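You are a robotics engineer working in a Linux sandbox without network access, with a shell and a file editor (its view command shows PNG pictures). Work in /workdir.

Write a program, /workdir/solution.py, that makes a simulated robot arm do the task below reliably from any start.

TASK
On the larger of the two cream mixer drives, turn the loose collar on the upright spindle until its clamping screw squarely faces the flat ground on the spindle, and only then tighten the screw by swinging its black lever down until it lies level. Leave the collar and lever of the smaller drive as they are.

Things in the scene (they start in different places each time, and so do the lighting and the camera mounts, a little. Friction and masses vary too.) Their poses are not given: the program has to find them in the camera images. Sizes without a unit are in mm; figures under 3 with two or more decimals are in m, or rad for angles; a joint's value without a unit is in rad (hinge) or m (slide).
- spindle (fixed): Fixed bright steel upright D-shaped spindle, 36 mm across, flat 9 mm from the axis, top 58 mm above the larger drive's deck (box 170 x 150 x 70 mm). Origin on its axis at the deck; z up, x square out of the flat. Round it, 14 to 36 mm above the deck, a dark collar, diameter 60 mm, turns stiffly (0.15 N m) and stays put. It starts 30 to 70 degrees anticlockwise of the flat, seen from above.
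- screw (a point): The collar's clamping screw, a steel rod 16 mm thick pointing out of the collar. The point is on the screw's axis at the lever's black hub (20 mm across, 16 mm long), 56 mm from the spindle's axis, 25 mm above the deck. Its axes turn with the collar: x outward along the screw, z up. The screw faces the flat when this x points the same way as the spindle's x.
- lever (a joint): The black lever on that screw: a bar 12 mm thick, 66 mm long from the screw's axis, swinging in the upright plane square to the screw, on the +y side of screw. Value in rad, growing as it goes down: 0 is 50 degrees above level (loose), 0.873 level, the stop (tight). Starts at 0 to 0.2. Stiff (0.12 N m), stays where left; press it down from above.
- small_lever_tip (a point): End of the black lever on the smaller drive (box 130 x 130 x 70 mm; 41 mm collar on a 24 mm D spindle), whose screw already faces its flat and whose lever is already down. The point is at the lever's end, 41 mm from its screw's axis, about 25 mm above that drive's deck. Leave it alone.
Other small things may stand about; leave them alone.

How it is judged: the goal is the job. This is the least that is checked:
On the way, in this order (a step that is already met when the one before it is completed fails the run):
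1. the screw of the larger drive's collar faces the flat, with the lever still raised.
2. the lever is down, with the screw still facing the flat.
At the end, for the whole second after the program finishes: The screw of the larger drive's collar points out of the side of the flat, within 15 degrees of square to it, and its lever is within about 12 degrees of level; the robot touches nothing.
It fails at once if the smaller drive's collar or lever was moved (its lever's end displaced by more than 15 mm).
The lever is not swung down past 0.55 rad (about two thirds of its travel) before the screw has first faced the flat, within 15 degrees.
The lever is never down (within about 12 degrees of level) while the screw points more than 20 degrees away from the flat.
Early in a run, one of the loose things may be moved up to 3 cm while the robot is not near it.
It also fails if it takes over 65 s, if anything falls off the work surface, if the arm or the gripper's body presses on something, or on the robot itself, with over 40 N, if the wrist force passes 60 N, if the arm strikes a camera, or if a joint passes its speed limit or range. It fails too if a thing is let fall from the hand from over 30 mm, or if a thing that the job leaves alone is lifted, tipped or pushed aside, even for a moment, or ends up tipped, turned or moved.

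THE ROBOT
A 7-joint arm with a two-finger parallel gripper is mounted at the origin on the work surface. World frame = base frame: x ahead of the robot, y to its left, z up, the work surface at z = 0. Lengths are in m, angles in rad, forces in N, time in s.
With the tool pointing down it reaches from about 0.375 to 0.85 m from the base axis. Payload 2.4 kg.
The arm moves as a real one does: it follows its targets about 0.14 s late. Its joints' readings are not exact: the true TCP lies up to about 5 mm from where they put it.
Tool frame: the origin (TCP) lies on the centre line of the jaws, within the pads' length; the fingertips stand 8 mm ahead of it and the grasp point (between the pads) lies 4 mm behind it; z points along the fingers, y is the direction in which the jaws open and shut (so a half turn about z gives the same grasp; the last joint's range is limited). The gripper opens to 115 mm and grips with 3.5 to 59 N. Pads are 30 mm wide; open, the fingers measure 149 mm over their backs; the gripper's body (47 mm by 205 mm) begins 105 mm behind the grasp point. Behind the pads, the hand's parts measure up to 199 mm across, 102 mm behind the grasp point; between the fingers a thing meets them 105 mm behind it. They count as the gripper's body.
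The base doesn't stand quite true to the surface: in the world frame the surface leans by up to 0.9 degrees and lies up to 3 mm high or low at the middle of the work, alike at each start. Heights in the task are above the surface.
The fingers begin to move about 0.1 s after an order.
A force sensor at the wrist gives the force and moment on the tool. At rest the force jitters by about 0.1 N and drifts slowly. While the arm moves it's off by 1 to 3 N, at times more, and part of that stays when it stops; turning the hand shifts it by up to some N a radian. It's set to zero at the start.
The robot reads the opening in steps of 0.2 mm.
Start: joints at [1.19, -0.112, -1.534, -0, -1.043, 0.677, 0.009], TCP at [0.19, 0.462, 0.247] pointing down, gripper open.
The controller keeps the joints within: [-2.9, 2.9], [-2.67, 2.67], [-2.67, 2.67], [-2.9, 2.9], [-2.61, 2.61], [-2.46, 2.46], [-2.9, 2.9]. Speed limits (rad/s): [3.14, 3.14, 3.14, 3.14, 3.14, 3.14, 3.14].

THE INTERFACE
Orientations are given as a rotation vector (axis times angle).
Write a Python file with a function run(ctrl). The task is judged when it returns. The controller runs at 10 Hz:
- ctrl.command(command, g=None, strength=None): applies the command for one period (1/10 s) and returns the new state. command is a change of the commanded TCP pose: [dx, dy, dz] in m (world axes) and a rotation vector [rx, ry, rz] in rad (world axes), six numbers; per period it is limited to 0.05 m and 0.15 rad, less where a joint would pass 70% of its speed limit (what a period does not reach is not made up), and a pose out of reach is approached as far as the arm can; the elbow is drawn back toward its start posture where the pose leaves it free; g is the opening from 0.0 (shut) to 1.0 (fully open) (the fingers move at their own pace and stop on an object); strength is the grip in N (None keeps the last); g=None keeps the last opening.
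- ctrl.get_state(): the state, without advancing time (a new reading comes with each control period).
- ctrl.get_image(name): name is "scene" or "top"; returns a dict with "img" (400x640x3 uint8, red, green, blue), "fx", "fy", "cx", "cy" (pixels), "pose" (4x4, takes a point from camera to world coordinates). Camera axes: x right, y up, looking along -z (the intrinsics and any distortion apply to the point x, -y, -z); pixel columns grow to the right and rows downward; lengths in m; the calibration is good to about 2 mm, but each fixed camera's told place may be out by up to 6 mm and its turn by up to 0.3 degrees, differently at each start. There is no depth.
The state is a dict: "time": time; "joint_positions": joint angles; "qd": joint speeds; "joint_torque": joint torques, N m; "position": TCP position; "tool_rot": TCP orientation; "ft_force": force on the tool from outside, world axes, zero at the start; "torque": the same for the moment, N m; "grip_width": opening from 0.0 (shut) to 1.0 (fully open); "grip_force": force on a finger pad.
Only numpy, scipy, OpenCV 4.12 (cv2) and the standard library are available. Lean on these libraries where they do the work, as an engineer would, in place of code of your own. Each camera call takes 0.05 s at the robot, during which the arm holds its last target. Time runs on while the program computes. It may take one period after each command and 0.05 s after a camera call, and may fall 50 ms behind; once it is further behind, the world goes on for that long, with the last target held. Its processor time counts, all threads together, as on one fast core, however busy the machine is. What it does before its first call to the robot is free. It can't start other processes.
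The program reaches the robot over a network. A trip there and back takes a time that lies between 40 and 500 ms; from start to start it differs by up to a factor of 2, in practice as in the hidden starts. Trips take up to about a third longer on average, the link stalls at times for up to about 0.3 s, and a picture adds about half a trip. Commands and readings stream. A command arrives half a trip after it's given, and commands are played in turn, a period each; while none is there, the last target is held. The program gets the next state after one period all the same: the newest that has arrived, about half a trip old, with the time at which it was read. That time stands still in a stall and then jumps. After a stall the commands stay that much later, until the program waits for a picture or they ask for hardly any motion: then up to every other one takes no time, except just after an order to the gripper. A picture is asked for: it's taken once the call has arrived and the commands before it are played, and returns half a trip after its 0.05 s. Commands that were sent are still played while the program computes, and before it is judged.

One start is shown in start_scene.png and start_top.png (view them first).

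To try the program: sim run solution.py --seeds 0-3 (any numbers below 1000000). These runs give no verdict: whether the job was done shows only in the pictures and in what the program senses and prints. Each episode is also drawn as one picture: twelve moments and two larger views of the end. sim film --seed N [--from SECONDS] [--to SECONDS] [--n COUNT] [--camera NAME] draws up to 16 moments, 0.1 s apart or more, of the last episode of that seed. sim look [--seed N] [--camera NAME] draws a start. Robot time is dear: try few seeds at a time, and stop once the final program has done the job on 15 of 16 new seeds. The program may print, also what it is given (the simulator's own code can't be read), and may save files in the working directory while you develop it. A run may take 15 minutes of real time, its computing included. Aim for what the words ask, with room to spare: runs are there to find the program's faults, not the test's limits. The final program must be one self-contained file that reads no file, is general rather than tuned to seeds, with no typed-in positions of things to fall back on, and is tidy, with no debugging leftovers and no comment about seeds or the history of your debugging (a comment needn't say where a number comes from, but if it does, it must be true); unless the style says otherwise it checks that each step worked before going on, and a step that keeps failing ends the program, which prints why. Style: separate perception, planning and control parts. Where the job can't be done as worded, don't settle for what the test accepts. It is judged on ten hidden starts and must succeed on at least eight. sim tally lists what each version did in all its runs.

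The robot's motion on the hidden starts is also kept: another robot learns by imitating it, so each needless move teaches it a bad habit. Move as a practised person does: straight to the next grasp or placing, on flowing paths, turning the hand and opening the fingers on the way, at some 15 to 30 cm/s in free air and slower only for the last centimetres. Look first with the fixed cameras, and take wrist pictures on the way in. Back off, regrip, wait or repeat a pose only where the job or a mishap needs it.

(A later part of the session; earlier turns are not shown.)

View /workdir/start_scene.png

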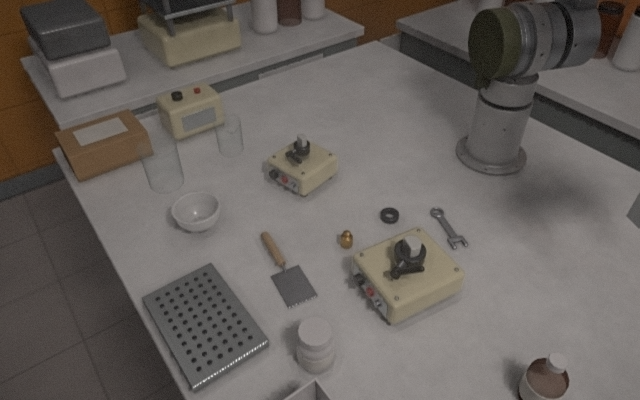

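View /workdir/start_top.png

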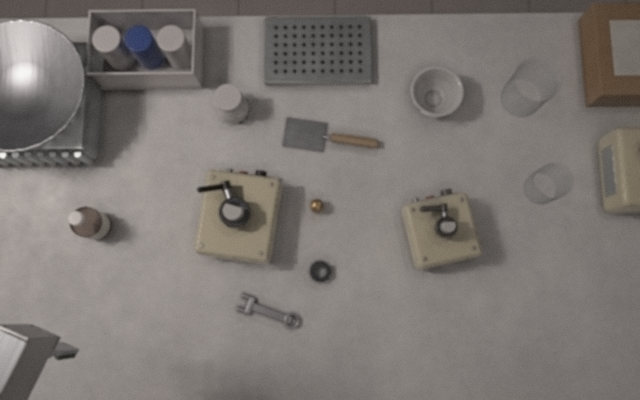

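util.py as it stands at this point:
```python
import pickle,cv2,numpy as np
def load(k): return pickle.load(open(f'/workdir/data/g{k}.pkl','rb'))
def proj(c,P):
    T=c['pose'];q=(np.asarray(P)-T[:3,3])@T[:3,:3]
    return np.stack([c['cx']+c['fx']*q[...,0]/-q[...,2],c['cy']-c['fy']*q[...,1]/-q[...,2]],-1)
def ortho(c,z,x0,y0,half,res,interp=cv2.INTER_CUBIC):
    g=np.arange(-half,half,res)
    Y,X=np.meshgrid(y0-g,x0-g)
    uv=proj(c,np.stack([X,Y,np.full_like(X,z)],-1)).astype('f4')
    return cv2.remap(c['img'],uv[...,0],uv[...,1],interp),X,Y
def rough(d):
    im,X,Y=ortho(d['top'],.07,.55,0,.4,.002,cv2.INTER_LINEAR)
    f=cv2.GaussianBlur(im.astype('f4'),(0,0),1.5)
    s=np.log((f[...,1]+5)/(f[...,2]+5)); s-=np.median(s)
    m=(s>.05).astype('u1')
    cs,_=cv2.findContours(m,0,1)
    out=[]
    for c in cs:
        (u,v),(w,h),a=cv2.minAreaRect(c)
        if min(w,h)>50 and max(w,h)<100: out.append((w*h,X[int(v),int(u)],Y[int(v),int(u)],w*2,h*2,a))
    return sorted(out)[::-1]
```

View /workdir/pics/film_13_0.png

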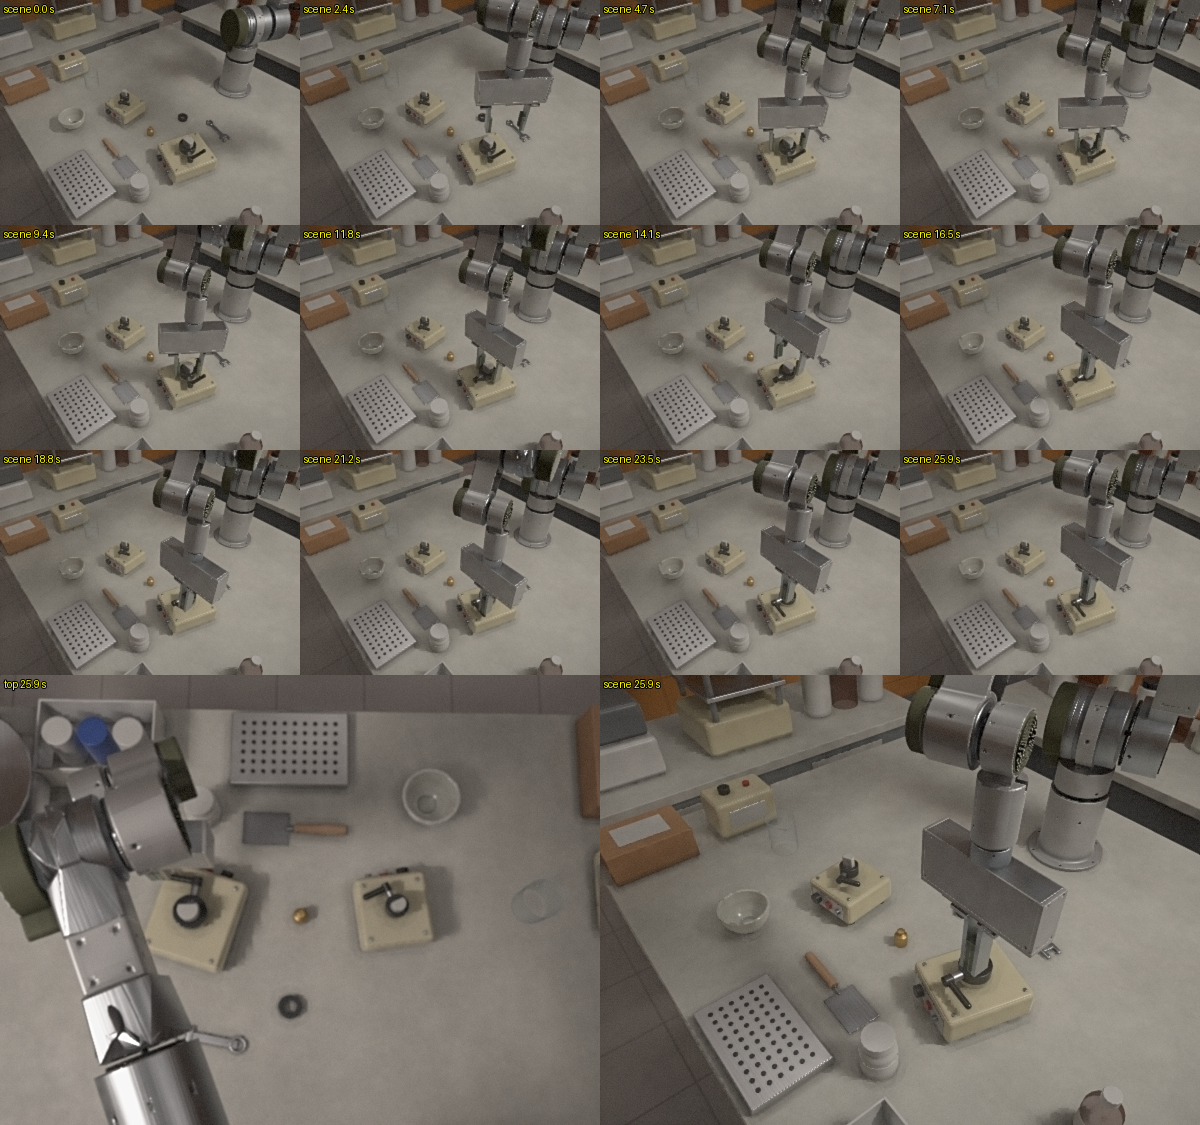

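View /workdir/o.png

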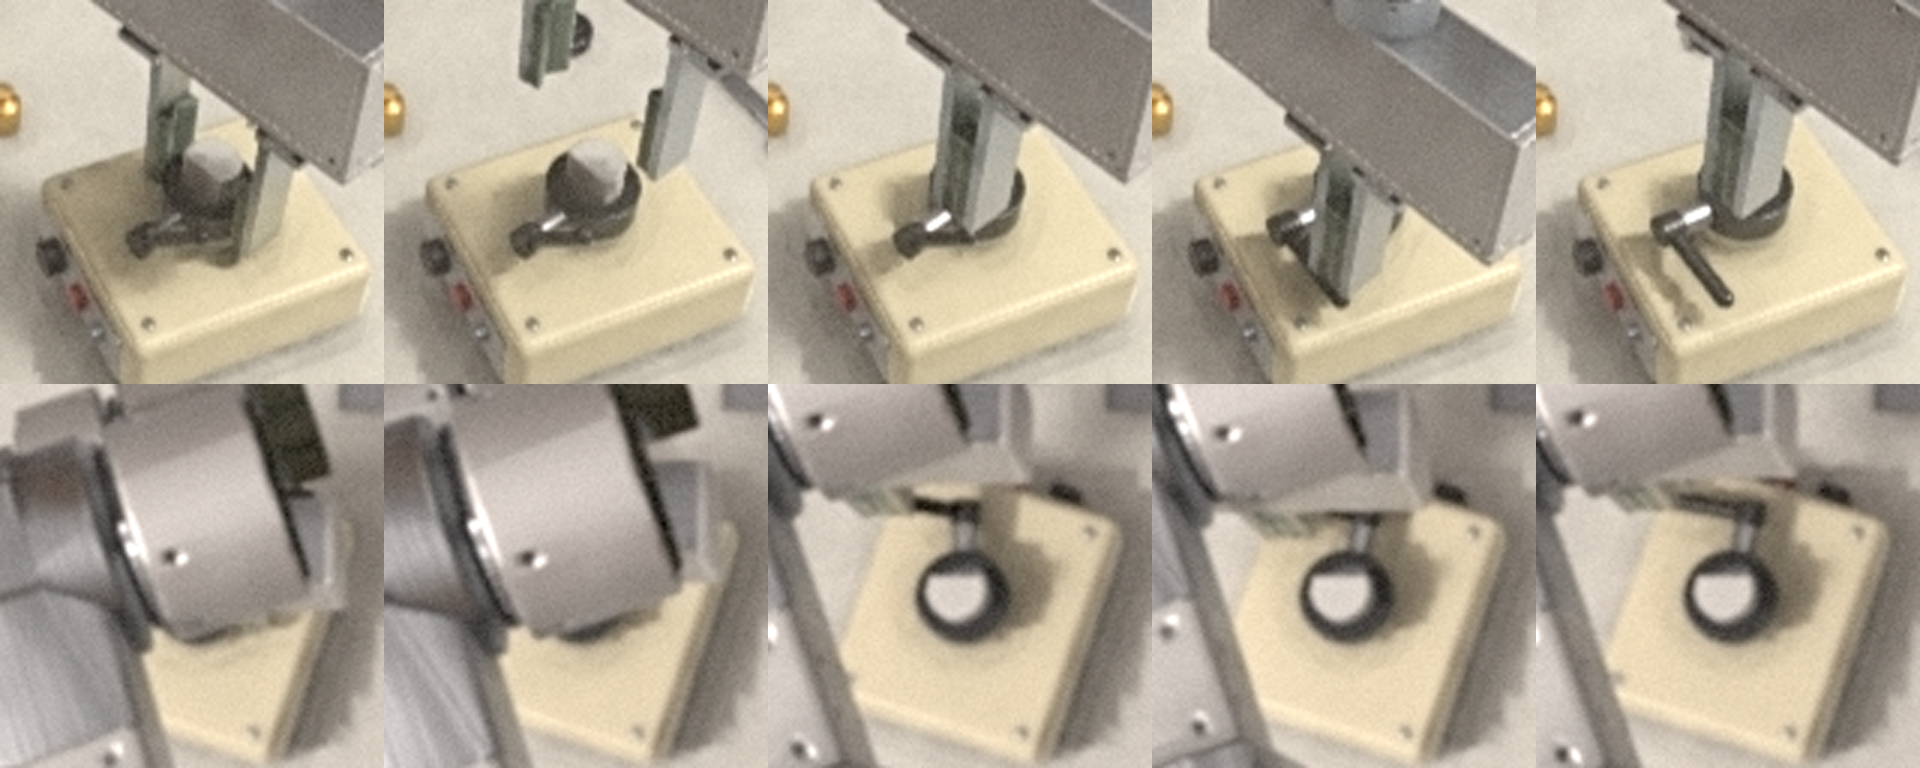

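```bash
cd /workdir; cat > solution.py <<'E'
"""Turn the larger drive's collar until its screw faces the spindle's flat, then press the lever level.

Perception fits a model of the spindle, collar and lever to the fixed cameras' pictures, planning
turns the result into timed paths, and control plays them while watching force and grip.
Angles about the upright are world headings; lengths are in m.
"""
from dataclasses import dataclass, replace

import cv2
import numpy as np
from scipy.interpolate import BPoly
from scipy.optimize import least_squares
from scipy.spatial.transform import Rotation
from scipy.special import expit

# The larger drive; heights other than DECK_Z are above its deck.
DECK_SIZE, DECK_Z = (0.150, 0.170), 0.070
SPINDLE_R, FLAT_OFFSET, SPINDLE_TOP = 0.018, 0.009, 0.058
COLLAR_R, COLLAR_BOTTOM, COLLAR_TOP = 0.030, 0.014, 0.036
SCREW_R, SCREW_Z = 0.008, 0.025
HUB_OUT, HUB_R, HUB_LENGTH = 0.056, 0.010, 0.016
LEVER_R, LEVER_LEVEL = 0.006, 0.873
LEVER_ARM = 0.066 - LEVER_R  # to the centre of the bar's rounded end

# The robot.
PERIOD = 0.1
START_TCP = (0.19, 0.462, 0.247)
FULL_OPENING = 0.115
FINGERTIP = 0.008

UP = np.array([0.0, 0.0, 1.0])
TRIES = 3


class Failure(Exception):
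    """A step that could not be done."""


def heading(angle):
    return np.stack([np.cos(angle), np.sin(angle), np.zeros_like(angle)], axis=-1)


def wrap(angle, period=2 * np.pi):
    return (angle + period / 2) % period - period / 2


@dataclass(frozen=True)
class Drive:
    """The spindle's foot on the deck, the headings of flat and screw, and the lever's joint value."""
    x: float
    y: float
    flat: float
    screw: float
    lever: float
    z: float = DECK_Z

    @property
    def foot(self):
        return np.array([self.x, self.y, self.z])

    @property
    def hub(self):
        return self.foot + HUB_OUT * heading(self.screw) + SCREW_Z * UP

    @property
    def lever_side(self):
        return heading(self.screw + np.pi / 2)

    @property
    def lever_end(self):
        rise = LEVER_LEVEL - self.lever
        return self.hub + LEVER_ARM * (np.cos(rise) * self.lever_side + np.sin(rise) * UP)

    @property
    def misalignment(self):
        return wrap(self.screw - self.flat)


# ---------------------------------------------------------------- perception

class View:
    """One picture with its camera."""

    def __init__(self, shot):
        self.rgb = shot["img"].astype(np.float32)
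        self.grey = self.rgb.mean(axis=2)
        self.focal = np.array([shot["fx"], -shot["fy"]])
        self.centre = np.array([shot["cx"], shot["cy"]])
        self.rot, self.eye = shot["pose"][:3, :3], shot["pose"][:3, 3]

    def project(self, points):
        local = (points - self.eye) @ self.rot
        return self.centre + self.focal * local[..., :2] / -local[..., 2:]

    def sample(self, image, grid):
        """The image's values at a 2-D array of world points."""
        pixels = self.project(grid).astype(np.float32)
        return cv2.remap(image, pixels, None, cv2.INTER_LINEAR, borderMode=cv2.BORDER_REPLICATE)

    def rays(self, pixels):
        rays = np.c_[(pixels - self.centre) / self.focal, -np.ones(len(pixels))] @ self.rot.T
        return rays / np.linalg.norm(rays, axis=1, keepdims=True)

    def pixels_around(self, point, radius):
        reach = radius * self.focal[0] / np.linalg.norm(point - self.eye)
        mask = np.zeros(self.grey.shape, np.uint8)
        cv2.circle(mask, np.round(self.project(point)).astype(int).tolist(), round(reach), 1, -1)
        if not mask.any():
            raise Failure("the drive is out of a camera's view")
        return cv2.findNonZero(mask)[:, 0]


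def level_grid(centre, half_width, step):
    ticks = np.arange(-half_width, half_width + step / 2, step)
    x, y = np.meshgrid(ticks, ticks, indexing="ij")
    return centre + np.dstack([x, y, np.zeros_like(x)])


def find_deck(top):
    """The centre of the cream patch whose size is that of the larger drive."""
    step = 0.003
    below_centre = top.rays(top.centre[None])[0]
    middle = top.eye + below_centre * (DECK_Z - top.eye[2]) / below_centre[2]
    grid = level_grid(middle, 0.48, step)
    rgb = cv2.GaussianBlur(top.sample(top.rgb, grid), (0, 0), 1.0)
    cream = np.log((rgb[..., 1] + 5) / (rgb[..., 2] + 5))
    cream -= np.median(cream)
    disc = cv2.getStructuringElement(cv2.MORPH_ELLIPSE, (5, 5))
    patches = []
    for level in (0.04, 0.06, 0.08):
        mask = cv2.morphologyEx((cream > level).astype(np.uint8), cv2.MORPH_OPEN, disc)
        for outline in cv2.findContours(mask, cv2.RETR_LIST, cv2.CHAIN_APPROX_SIMPLE)[0]:
            (col, row), size, _ = cv2.minAreaRect(outline)
            if cv2.contourArea(outline) > 0.55 * size[0] * size[1]:
                misfit = np.abs(np.sort(size) * step - DECK_SIZE).max()
                patches.append((misfit, round(row), round(col)))
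    if not patches or min(patches)[0] > 0.02:
        raise Failure("no cream box of the larger drive's size in the top picture")
    _, row, col = min(patches)
    return grid[row, col]


def find_spindle(top, deck):
    """Roughly where, near the deck's centre, a bright core sits in a dark ring."""
    step = 0.002
    grid = level_grid(deck + 0.05 * UP, 0.056, step)
    radius = np.linalg.norm(level_grid(np.zeros(3), 0.028, step), axis=2)
    core, ring = radius < 0.010, (radius > 0.021) & (radius < 0.027)
    kernel = (core / core.sum() - ring / ring.sum()).astype(np.float32)
    score = cv2.matchTemplate(np.log(top.sample(top.grey, grid) + 5), kernel, cv2.TM_CCORR)
    row, col = np.add(np.unravel_index(score.argmax(), score.shape), len(kernel) // 2)
    return grid[row, col, :2]


def darkest_lever(view, guesses):
    """The guess whose hub and bar lie on the darkest pixels."""
    bars = np.array([np.linspace(guess.hub, guess.lever_end, 10) for guess in guesses])
    return guesses[view.sample(view.grey, bars).mean(axis=1).argmin()]


LEVER, GLINT, SCREW, SPINDLE_FACE, SPINDLE_SIDE, COLLAR_FACE, COLLAR_SIDE, BACKGROUND = range(8)


def outline_distances(eye, rays, drive):
    """How far each ray passes outside each part (negative: through it), nearest part first."""
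    slope = rays[:, :2] / rays[:, 2:]
    offset = eye - drive.foot
    out = heading(drive.screw)

    def at_height(z):
        return offset[:2] + (z - offset[2]) * slope

    def spindle(z):
        xy = at_height(z)
        return np.maximum(np.hypot(*xy.T) - SPINDLE_R, xy @ heading(drive.flat)[:2] - FLAT_OFFSET)

    def collar(low, high):
        nearest = offset[2] - slope @ offset[:2] / (slope ** 2).sum(axis=1)
        return np.hypot(*at_height(np.clip(nearest, low, high)[:, None]).T) - COLLAR_R

    def bar():
        root, span = drive.hub - eye, drive.lever_end - drive.hub
        root = root - rays * (rays @ root)[:, None]
        span = span - rays * (rays @ span)[:, None]
        share = np.clip(-(root * span).sum(axis=1) / (span ** 2).sum(axis=1), 0, 1)
        return np.linalg.norm(root + share[:, None] * span, axis=1) - LEVER_R

    def on_screw(distance, length, radius):
        """A cylinder on the screw's axis, its outline bounded by twelve tangents."""
        sight = distance * out + SCREW_Z * UP - offset
        across = np.cross(sight, out)
        axes = np.array([np.cross(across, sight), across])
        axes /= np.linalg.norm(axes, axis=1, keepdims=True)
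        normals = heading(np.arange(12) * np.pi / 6)[:, :2] @ axes
        along = np.abs(normals @ out)
        extent = along * length / 2 + radius * np.sqrt(np.maximum(1 - along ** 2, 0))
        return (np.linalg.norm(sight) * normals @ rays.T - extent[:, None]).max(axis=0)

    shank = HUB_OUT - HUB_LENGTH / 2 - COLLAR_R
    return np.array([
        np.minimum(bar(), on_screw(HUB_OUT, HUB_LENGTH, HUB_R)),
        on_screw(COLLAR_R + shank / 2, shank, SCREW_R / 3),
        on_screw(COLLAR_R + shank / 2, shank, SCREW_R),
        spindle(SPINDLE_TOP),
        np.min([spindle(z) for z in np.linspace(COLLAR_TOP, SPINDLE_TOP, 6)], axis=0),
        collar(COLLAR_TOP, COLLAR_TOP),
        collar(COLLAR_BOTTOM, COLLAR_TOP)])


class Match:
    """Compares the model with the pixels on and around some parts of a guessed drive.

    Every part has one free brightness and the background a smooth one, so lighting need not be known.
    """
    BLUR = 0.0011
    SCALES = {"x": 0.001, "y": 0.001, "flat": 0.05, "screw": 0.02, "lever": 0.05}

    def __init__(self, view, guess, margin, parts=slice(None)):
        pixels = view.pixels_around((guess.foot + guess.lever_end) / 2, 0.08 + margin)
        rays = view.rays(pixels)
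        near = outline_distances(view.eye, rays, guess)[parts].min(axis=0) < margin
        self.eye, self.rays, pixels = view.eye, rays[near], pixels[near]
        grey = view.grey[pixels[:, 1], pixels[:, 0]]
        self.light = (grey / np.percentile(grey, 90)) ** 2.2  # the lens blurs light, not grey values
        u, v = ((pixels - pixels.mean(axis=0)) / 25).T
        self.shading = np.array([u ** i * v ** j for i in range(4) for j in range(4 - i)][1:])

    def explain(self, drive):
        """The residuals, and the brightness of each part."""
        hidden = expit(-np.minimum.accumulate(outline_distances(self.eye, self.rays, drive)) / self.BLUR)
        cover = np.diff(hidden, axis=0, prepend=0, append=1)
        basis = np.r_[cover, cover[BACKGROUND] * self.shading]
        levels = np.linalg.solve(basis @ basis.T + 0.01 * np.eye(len(basis)), basis @ self.light)
        return levels @ basis - self.light, levels

    def best(self, guesses):
        return min(guesses, key=lambda guess: np.abs(self.explain(guess)[0]).sum())

    def refine(self, guess, names):
        start = np.array([getattr(guess, name) for name in names])
        scales = np.array([self.SCALES[name] for name in names])

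        def moved(steps):
            return replace(guess, **dict(zip(names, start + steps * scales)))

        fit = least_squares(lambda steps: self.explain(moved(steps))[0], np.zeros(len(names)),
                            loss="soft_l1", f_scale=0.05, ftol=1e-3, max_nfev=15)
        return moved(fit.x)


def fit_top(top):
    """The whole drive as the top camera places it."""
    x, y = find_spindle(top, find_deck(top))
    drive = darkest_lever(top, [Drive(x, y, screw - np.radians(50), screw, 0.1)
                                for screw in np.radians(np.arange(-180, 180, 4))])
    for _ in range(2):
        match = Match(top, drive, 0.007)
        drive = match.refine(drive, ("x", "y", "flat", "screw", "lever"))
    residuals, levels = match.explain(drive)
    if residuals.std() > 0.5 * (levels[SPINDLE_FACE] - levels[COLLAR_FACE]):
        raise Failure("the spindle and collar are not clear in the top picture")
    return drive


def fit_scene(scene, drive):
    """The same drive as the scene camera places it."""
    shifts = level_grid(drive.foot, 0.018, 0.006).reshape(-1, 3)
    drive = Match(scene, drive, 0.016).best([replace(drive, x=x, y=y) for x, y, _ in shifts])
    return Match(scene, drive, 0.007).refine(drive, ("x", "y"))


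def triangulate(sightings):
    """The spindle's foot nearest to the cameras' lines of sight and to the deck's known height."""
    height_weight = 3.0
    rows, values = [height_weight * UP[None]], [[height_weight * DECK_Z]]
    for view, drive in sightings:
        ray = view.rays(view.project(drive.foot)[None])[0]
        rows.append(np.eye(3) - np.outer(ray, ray))
        values.append(rows[-1] @ drive.foot)
    return np.linalg.lstsq(np.vstack(rows), np.concatenate(values), rcond=None)[0]


class Cameras:
    def __init__(self, ctrl):
        self.ctrl = ctrl
        self.in_scene = None

    def view(self, name):
        return View(self.ctrl.get_image(name))

    def survey(self):
        """Locate the larger drive while the arm is out of the way."""
        top, scene = self.view("top"), self.view("scene")
        in_top = fit_top(top)
        self.in_scene = fit_scene(scene, in_top)
        x, y, z = triangulate([(top, in_top), (scene, self.in_scene)])
        return replace(in_top, x=x, y=y, z=z, lever=np.clip(in_top.lever, 0, LEVER_LEVEL))

    def inspect(self, expected):
        """Measure screw and lever anew with the scene camera, which sees under the hand."""
        self.view("scene")
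        return expected


def feel_axis(drive, grips):
    """Correct the spindle's place from hand poses on the collar: it lies midway between the jaws."""
    camera_weight = 0.1
    jaws = np.array([heading(yaw + np.pi / 2)[:2] for _, yaw in grips])
    offsets = [jaw @ (position - drive.foot)[:2] for jaw, (position, _) in zip(jaws, grips)]
    dx, dy = np.linalg.lstsq(np.r_[jaws, camera_weight * np.eye(2)], np.r_[offsets, 0, 0], rcond=None)[0]
    return replace(drive, x=drive.x + dx, y=drive.y + dy)


# ------------------------------------------------------------------ planning

FREE_SPEED, HOP_SPEED, PRESS_SPEED, SEAT_SPEED = 0.30, 0.18, 0.07, 0.012
SPEED_UP, SLOW_DOWN = 0.6, 0.3
TURN_RATE = 0.8
GRASP_HEIGHT = 0.022
CLEAR_HEIGHT = SPINDLE_TOP + FINGERTIP + 0.004  # of the TCP, with the fingertips above the spindle
SEAT_RANGE = 0.005  # the lever's last stretch, taken slowly
SEAT_OVERTRAVEL = 0.012


def leg(speed, *controls):
    """Points on a Bezier curve, each with a speed limit in a fourth column."""
    points = BPoly(np.array(controls)[:, None], [0, 1])(np.linspace(0, 1, 60))
    return np.c_[points, np.full(len(points), speed)]


def timed(*legs, end_speed=0.0):
    """One position for each period along the legs, within their speeds and the accelerations."""
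    path = np.vstack(legs)
    path = path[np.r_[True, np.linalg.norm(np.diff(path[:, :3], axis=0), axis=1) > 1e-7]]
    points, squared = path[:, :3], path[:, 3] ** 2
    along = np.r_[0, np.linalg.norm(np.diff(points, axis=0), axis=1).cumsum()]
    squared[0], squared[-1] = 0, end_speed ** 2
    gained, lost = 2 * SPEED_UP * along, 2 * SLOW_DOWN * along
    squared = np.minimum.accumulate(squared - gained) + gained
    squared = np.minimum.accumulate((squared + lost)[::-1])[::-1] - lost
    speed = np.sqrt(np.maximum(squared, 0))
    times = np.r_[0, (2 * np.diff(along) / (speed[1:] + speed[:-1])).cumsum()]
    ticks = np.linspace(0, times[-1], int(np.ceil(times[-1] / PERIOD)) + 1)[1:]
    return np.stack([np.interp(ticks, times, axis) for axis in points.T], axis=1)


def eased(start, end, count):
    share = np.arange(1, count + 1) / count
    return start + (end - start) * share ** 2 * (3 - 2 * share)


def plan_reach(position, yaw, drive):
    """Over the lever and down astride the collar, the jaws square to the screw."""
    grasp = drive.foot + GRASP_HEIGHT * UP
    corner, descent = drive.foot + 0.14 * UP, drive.foot + 0.075 * UP
    bend = corner + (position - corner) * min(0.12 / np.linalg.norm(position - corner), 0.5)
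    points = timed(leg(FREE_SPEED, position, bend), leg(FREE_SPEED, bend, corner, descent),
                   leg(HOP_SPEED, descent, grasp))
    grasp_yaw = yaw + wrap(drive.screw - yaw, np.pi)
    yaws = np.full(len(points), grasp_yaw)
    aloft = np.count_nonzero(points[:, 2] > descent[2] + 0.03)
    yaws[:aloft] = eased(yaw, grasp_yaw, aloft)
    return points, yaws


def plan_turn(yaw, angle):
    return eased(yaw, yaw + angle, max(5, int(np.ceil(abs(angle) / TURN_RATE / PERIOD))))


def pressing_point(drive, rise):
    """The TCP with the shut fingertips on the lever's end, when that is `rise` above level.

    The hand moves outward a little faster than the end rolls under it. Friction then helps the lever
    down; a hand that lagged would jam on it and drag the collar round.
    """
    lead = 1.25
    inward = LEVER_ARM * (1 - np.cos(rise)) + LEVER_R * rise
    return (drive.hub + (LEVER_ARM + LEVER_R - lead * inward) * drive.lever_side
            + (LEVER_ARM * np.sin(rise) + LEVER_R + FINGERTIP) * UP)


def plan_press(position, drive):
    """Up clear of the spindle, over onto the lever's end, along its arc and on toward the stop."""
    slow_rise = np.arcsin(SEAT_RANGE / LEVER_ARM)
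    first_rise = max(LEVER_LEVEL - drive.lever, 2 * slow_rise)
    arc = np.array([pressing_point(drive, rise) for rise in np.linspace(first_rise, slow_rise, 40)])
    level = pressing_point(drive, 0.0)
    clear = np.r_[position[:2], max(position[2], drive.z + CLEAR_HEIGHT)]
    apex = np.r_[position[:2], max(clear[2], arc[0, 2] + 0.04)]
    entry = arc[0] + 0.03 * UP - 0.022 * drive.lever_side
    return timed(leg(HOP_SPEED, position, clear), leg(HOP_SPEED, clear, apex, entry, arc[0]),
                 np.c_[arc, np.full(len(arc), PRESS_SPEED)],
                 leg(SEAT_SPEED, arc[-1], level, level - SEAT_OVERTRAVEL * UP), end_speed=SEAT_SPEED)


def plan_lift(position, height):
    return timed(leg(HOP_SPEED, position, position + height * UP))


# ------------------------------------------------------------------- control

REACH_OPENING, RELEASE_OPENING = 0.094, 0.072
GRIP_FORCE = 25.0
BUMP_FORCE, STOP_FORCE = 18.0, 6.0
SCREW_TOLERANCE, LEVER_TOLERANCE = np.radians(7), np.radians(8)


class Arm:
    """Keeps account of the commanded pose; the tool always points down."""

    def __init__(self, ctrl):
        self.ctrl = ctrl
        self.state = ctrl.get_state()
        self.position = np.array(START_TCP)  # the first readings sag below the commanded pose
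        self.yaw = self.read_yaw()

    def read_yaw(self):
        x_axis = Rotation.from_rotvec(self.state["tool_rot"]).as_matrix()[:, 0]
        return np.arctan2(x_axis[1], x_axis[0])

    @property
    def force(self):
        return np.asarray(self.state["ft_force"])

    @property
    def opening(self):
        return self.state["grip_width"] * FULL_OPENING

    def step(self, position=None, yaw=None, opening=None):
        position = self.position if position is None else position
        yaw = self.yaw if yaw is None else yaw
        self.state = self.ctrl.command(np.r_[position - self.position, 0, 0, yaw - self.yaw],
                                       g=None if opening is None else opening / FULL_OPENING,
                                       strength=GRIP_FORCE)
        self.position, self.yaw = position, yaw

    def lift(self, height):
        for point in plan_lift(self.position, height):
            self.step(point)

    def holds_collar(self):
        return self.state["grip_force"] > GRIP_FORCE / 2 and abs(self.opening - 2 * COLLAR_R) < 0.004

    def yielding_position(self):
        """A target that gives way to where the gripped collar has drawn the hand."""
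        pull = np.r_[(self.state["position"] - self.position)[:2], 0]
        return self.position + 0.6 * pull


def reach_collar(arm, drive):
    for point, yaw in zip(*plan_reach(arm.position, arm.yaw, drive)):
        arm.step(point, yaw, REACH_OPENING)
        if np.linalg.norm(arm.force) > BUMP_FORCE:
            raise Failure("the hand met something on its way to the collar")


def grip_collar(arm):
    for _ in range(TRIES):
        arm.step(opening=0.0)
        for _ in range(15):
            if arm.holds_collar():
                return
            arm.step(arm.yielding_position() if arm.state["grip_force"] > 1 else None)
        width = arm.opening
        for _ in range(5):
            arm.step(opening=REACH_OPENING)
    raise Failure(f"the jaws shut to {width * 1000:.0f} mm instead of on the collar")


def turn_collar(arm, drive):
    """Grip the collar, turn the screw to the flat and let go. Returns the drive as it should now be."""
    grip_collar(arm)
    yaws = plan_turn(arm.yaw, -drive.misalignment)
    grips = []
    for yaw in np.r_[yaws, yaws[-1], yaws[-1]]:
        if arm.holds_collar():
            grips.append((arm.state["position"], arm.read_yaw()))
        arm.step(arm.yielding_position(), yaw)
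    arm.step(opening=RELEASE_OPENING)
    return replace(feel_axis(drive, grips), screw=drive.flat)


def align_screw(arm, cameras, drive):
    reach_collar(arm, drive)
    for _ in range(TRIES):
        drive = cameras.inspect(turn_collar(arm, drive))
        if abs(drive.misalignment) < SCREW_TOLERANCE:
            return drive
    raise Failure(f"the screw stays {np.degrees(drive.misalignment):.0f} degrees off the flat")


def press_lever(arm, drive):
    """Press the lever until it meets its stop and lift off. Tells whether the stop was felt."""
    level_z = pressing_point(drive, 0.0)[2]
    unloaded, opening, stopped = [], None, False
    for point in plan_press(arm.position, drive):
        if point[2] > drive.z + CLEAR_HEIGHT:
            opening = 0.0
        arm.step(point, opening=opening)
        height = arm.state["position"][2] - level_z
        if opening is None:
            continue
        if not unloaded or point[2] > drive.lever_end[2] + LEVER_R:
            unloaded.append(arm.force[2])
        load = arm.force[2] - np.median(unloaded)
        stopped = height < 2.5 * SEAT_RANGE and load > STOP_FORCE
        if stopped or (height < 0.06 and load > BUMP_FORCE and len(unloaded) > 3):
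            break
    arm.lift(0.07)
    return stopped


def tighten_screw(arm, cameras, drive):
    for _ in range(TRIES):
        stopped = press_lever(arm, drive)
        drive = cameras.inspect(replace(drive, lever=LEVER_LEVEL))
        if LEVER_LEVEL - drive.lever < LEVER_TOLERANCE:
            return drive
    raise Failure(f"the lever stays {np.degrees(LEVER_LEVEL - drive.lever):.0f} degrees above level")


def locate_drive(cameras):
    for tries_left in reversed(range(TRIES)):
        try:
            return cameras.survey()
        except Failure:
            if not tries_left:
                raise


def run(ctrl):
    arm, cameras = Arm(ctrl), Cameras(ctrl)
    try:
        drive = locate_drive(cameras)
        drive = align_screw(arm, cameras, drive)
        drive = tighten_screw(arm, cameras, drive)
        print(f"Done: screw {np.degrees(drive.misalignment):+.0f} degrees from square to the flat, "
              f"lever {np.degrees(LEVER_LEVEL - drive.lever):+.0f} degrees from level.")
    except Failure as failure:
        print(f"Stopped: {failure}.")
E
cat > t3.py <<'E'
import solution as S, numpy as np, time, glob
from util import load
np.set_printoptions(suppress=True,precision=1,linewidth=200)
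class C:
    def __init__(s,d): s.d=d
    def get_image(s,n): return s.d[n]
for k in range(12):
    d=load(k);c=S.Cameras(C(d));t=time.process_time();dr=c.survey();t=time.process_time()-t
    top=S.View(d['top']);it=S.fit_top(top);r,l=S.Match(top,it,.007).explain(it)
    print(k,'%.2fs'%t,dr.foot*1e3,np.degrees([dr.flat,dr.screw,dr.lever]),(c.in_scene.foot-it.foot)*1e3,'%.2f'%(r.std()/(l[3]-l[5])))
p,y=S.plan_reach(np.array(S.START_TCP),-1.96,dr);print(len(p));print(np.c_[(p-dr.foot)*1e3,np.degrees(y)])
dr=S.replace(dr,screw=0.,lever=0.);q=S.plan_press(p[-1],dr);print((q-dr.foot)*1e3)
E
OMP_NUM_THREADS=1 python3 t3.py
```

```text
0 0.28s [517.4 186.5  70.2] [ 2.9 56.2  0. ] [-4.2 -3.4  0. ] 0.15
1 0.20s [ 488.7 -199.1   69.8] [-0.1 45.2  0. ] [ 9.6 -4.4  0. ] 0.07
2 0.26s [483.7 191.4  70.2] [-25.4  34.2   2. ] [-7.3  1.2  0. ] 0.12
3 0.32s [539.6 200.8  70.2] [-26.9  42.4   0.6] [-4.4 -1.5  0. ] 0.06
4 0.19s [ 464.5 -209.2   70.3] [-18.9  33.    4.9] [ -0.3 -10.9   0. ] 0.07
5 0.21s [ 468.1 -207.    69.9] [-7.  48.5  7.7] [-0.6  3.3  0. ] 0.06
6 0.30s [507.7 189.1  70. ] [-43.8  -5.2   9.5] [ 1.8 -2.7  0. ] 0.08
7 0.29s [ 483.5 -177.6   70.2] [-32.5  30.    6.8] [-6.6  0.6  0. ] 0.07
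8 0.30s [491.1 226.5  69.8] [-17.7  36.6   6.4] [6.1 0.4 0. ] 0.09
9 0.27s [ 525.3 -170.    70.3] [-30.3  29.    0.9] [-8.3 -1.9  0. ] 0.08
10 0.25s [543.7 185.9  69.8] [-15.   47.6   0.4] [3.3 2.1 0. ] 0.09
11 0.22s [466.5 198.4  70. ] [-11.2  40.    8.2] [ 5.5 -4.5  0. ] 0.08
24
[[-273.9  261.2  176.7 -112.6]
 [-268.3  255.8  175.9 -113.5]
 [-258.1  246.1  174.6 -114.9]
 [-244.   232.6  172.7 -116.6]
 [-225.7  215.2  170.2 -118.7]
 [-204.8  195.3  167.4 -121.1]
 [-183.8  175.3  164.6 -123.6]
 [-162.9  155.3  161.8 -126.2]
 [-141.9  135.3  159.  -128.8]
 [-121.   115.3  156.2 -131.3]
 [-100.    95.4  153.4 -133.6]
 [ -79.1   75.4  150.5 -135.7]
 [ -58.3   55.6  145.7 -137.5]
 [ -38.2   36.4  137.8 -138.9]
 [ -20.8   19.9  125.9 -139.7]
 [  -8.1    7.7  109.8 -140. ]
 [  -1.5    1.4   90.9 -140. ]
 [   0.     0.    72.8 -140. ]
 [   0.     0.    57.3 -140. ]
 [   0.     0.    44.6 -140. ]
 [   0.     0.    34.7 -140. ]
 [   0.     0.    27.6 -140. ]
 [   0.     0.    23.4 -140. ]
 [   0.     0.    22.  -140. ]]
[[ -0.    0.   24.9]
 [ -0.    0.   33.6]
 [  0.    0.   48.1]
 [  0.    0.   65.8]
 [  1.3   0.3  83.4]
 [  8.4   1.9  99.4]
 [ 22.6   6.1 108.6]
 [ 38.4  12.7 107.9]
 [ 49.4  20.1 101. ]
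 [ 54.7  26.9  92.7]
 [ 56.   32.3  85.4]
 [ 56.   38.1  81.5]
 [ 56.   43.5  77.3]
 [ 56.   48.6  72.7]
 [ 56.   53.2  67.6]
 [ 56.   57.3  62. ]
 [ 56.   60.7  56.1]
 [ 56.   63.4  49.8]
 [ 56.   64.8  45.4]
 [ 56.   65.2  43.5]
 [ 56.   65.4  42.3]
 [ 56.   65.5  41.1]
 [ 56.   65.6  40. ]
 [ 56.   65.7  38.8]
 [ 56.   65.8  37.6]
 [ 56.   65.8  36.4]
 [ 56.   65.9  35.3]
 [ 56.   65.9  34.1]
 [ 56.   65.9  32.9]
 [ 56.   66.   31.7]
 [ 56.   66.   30.5]
 [ 56.   66.   29.4]
 [ 56.   66.   28.2]
 [ 56.   66.   27. ]]
```

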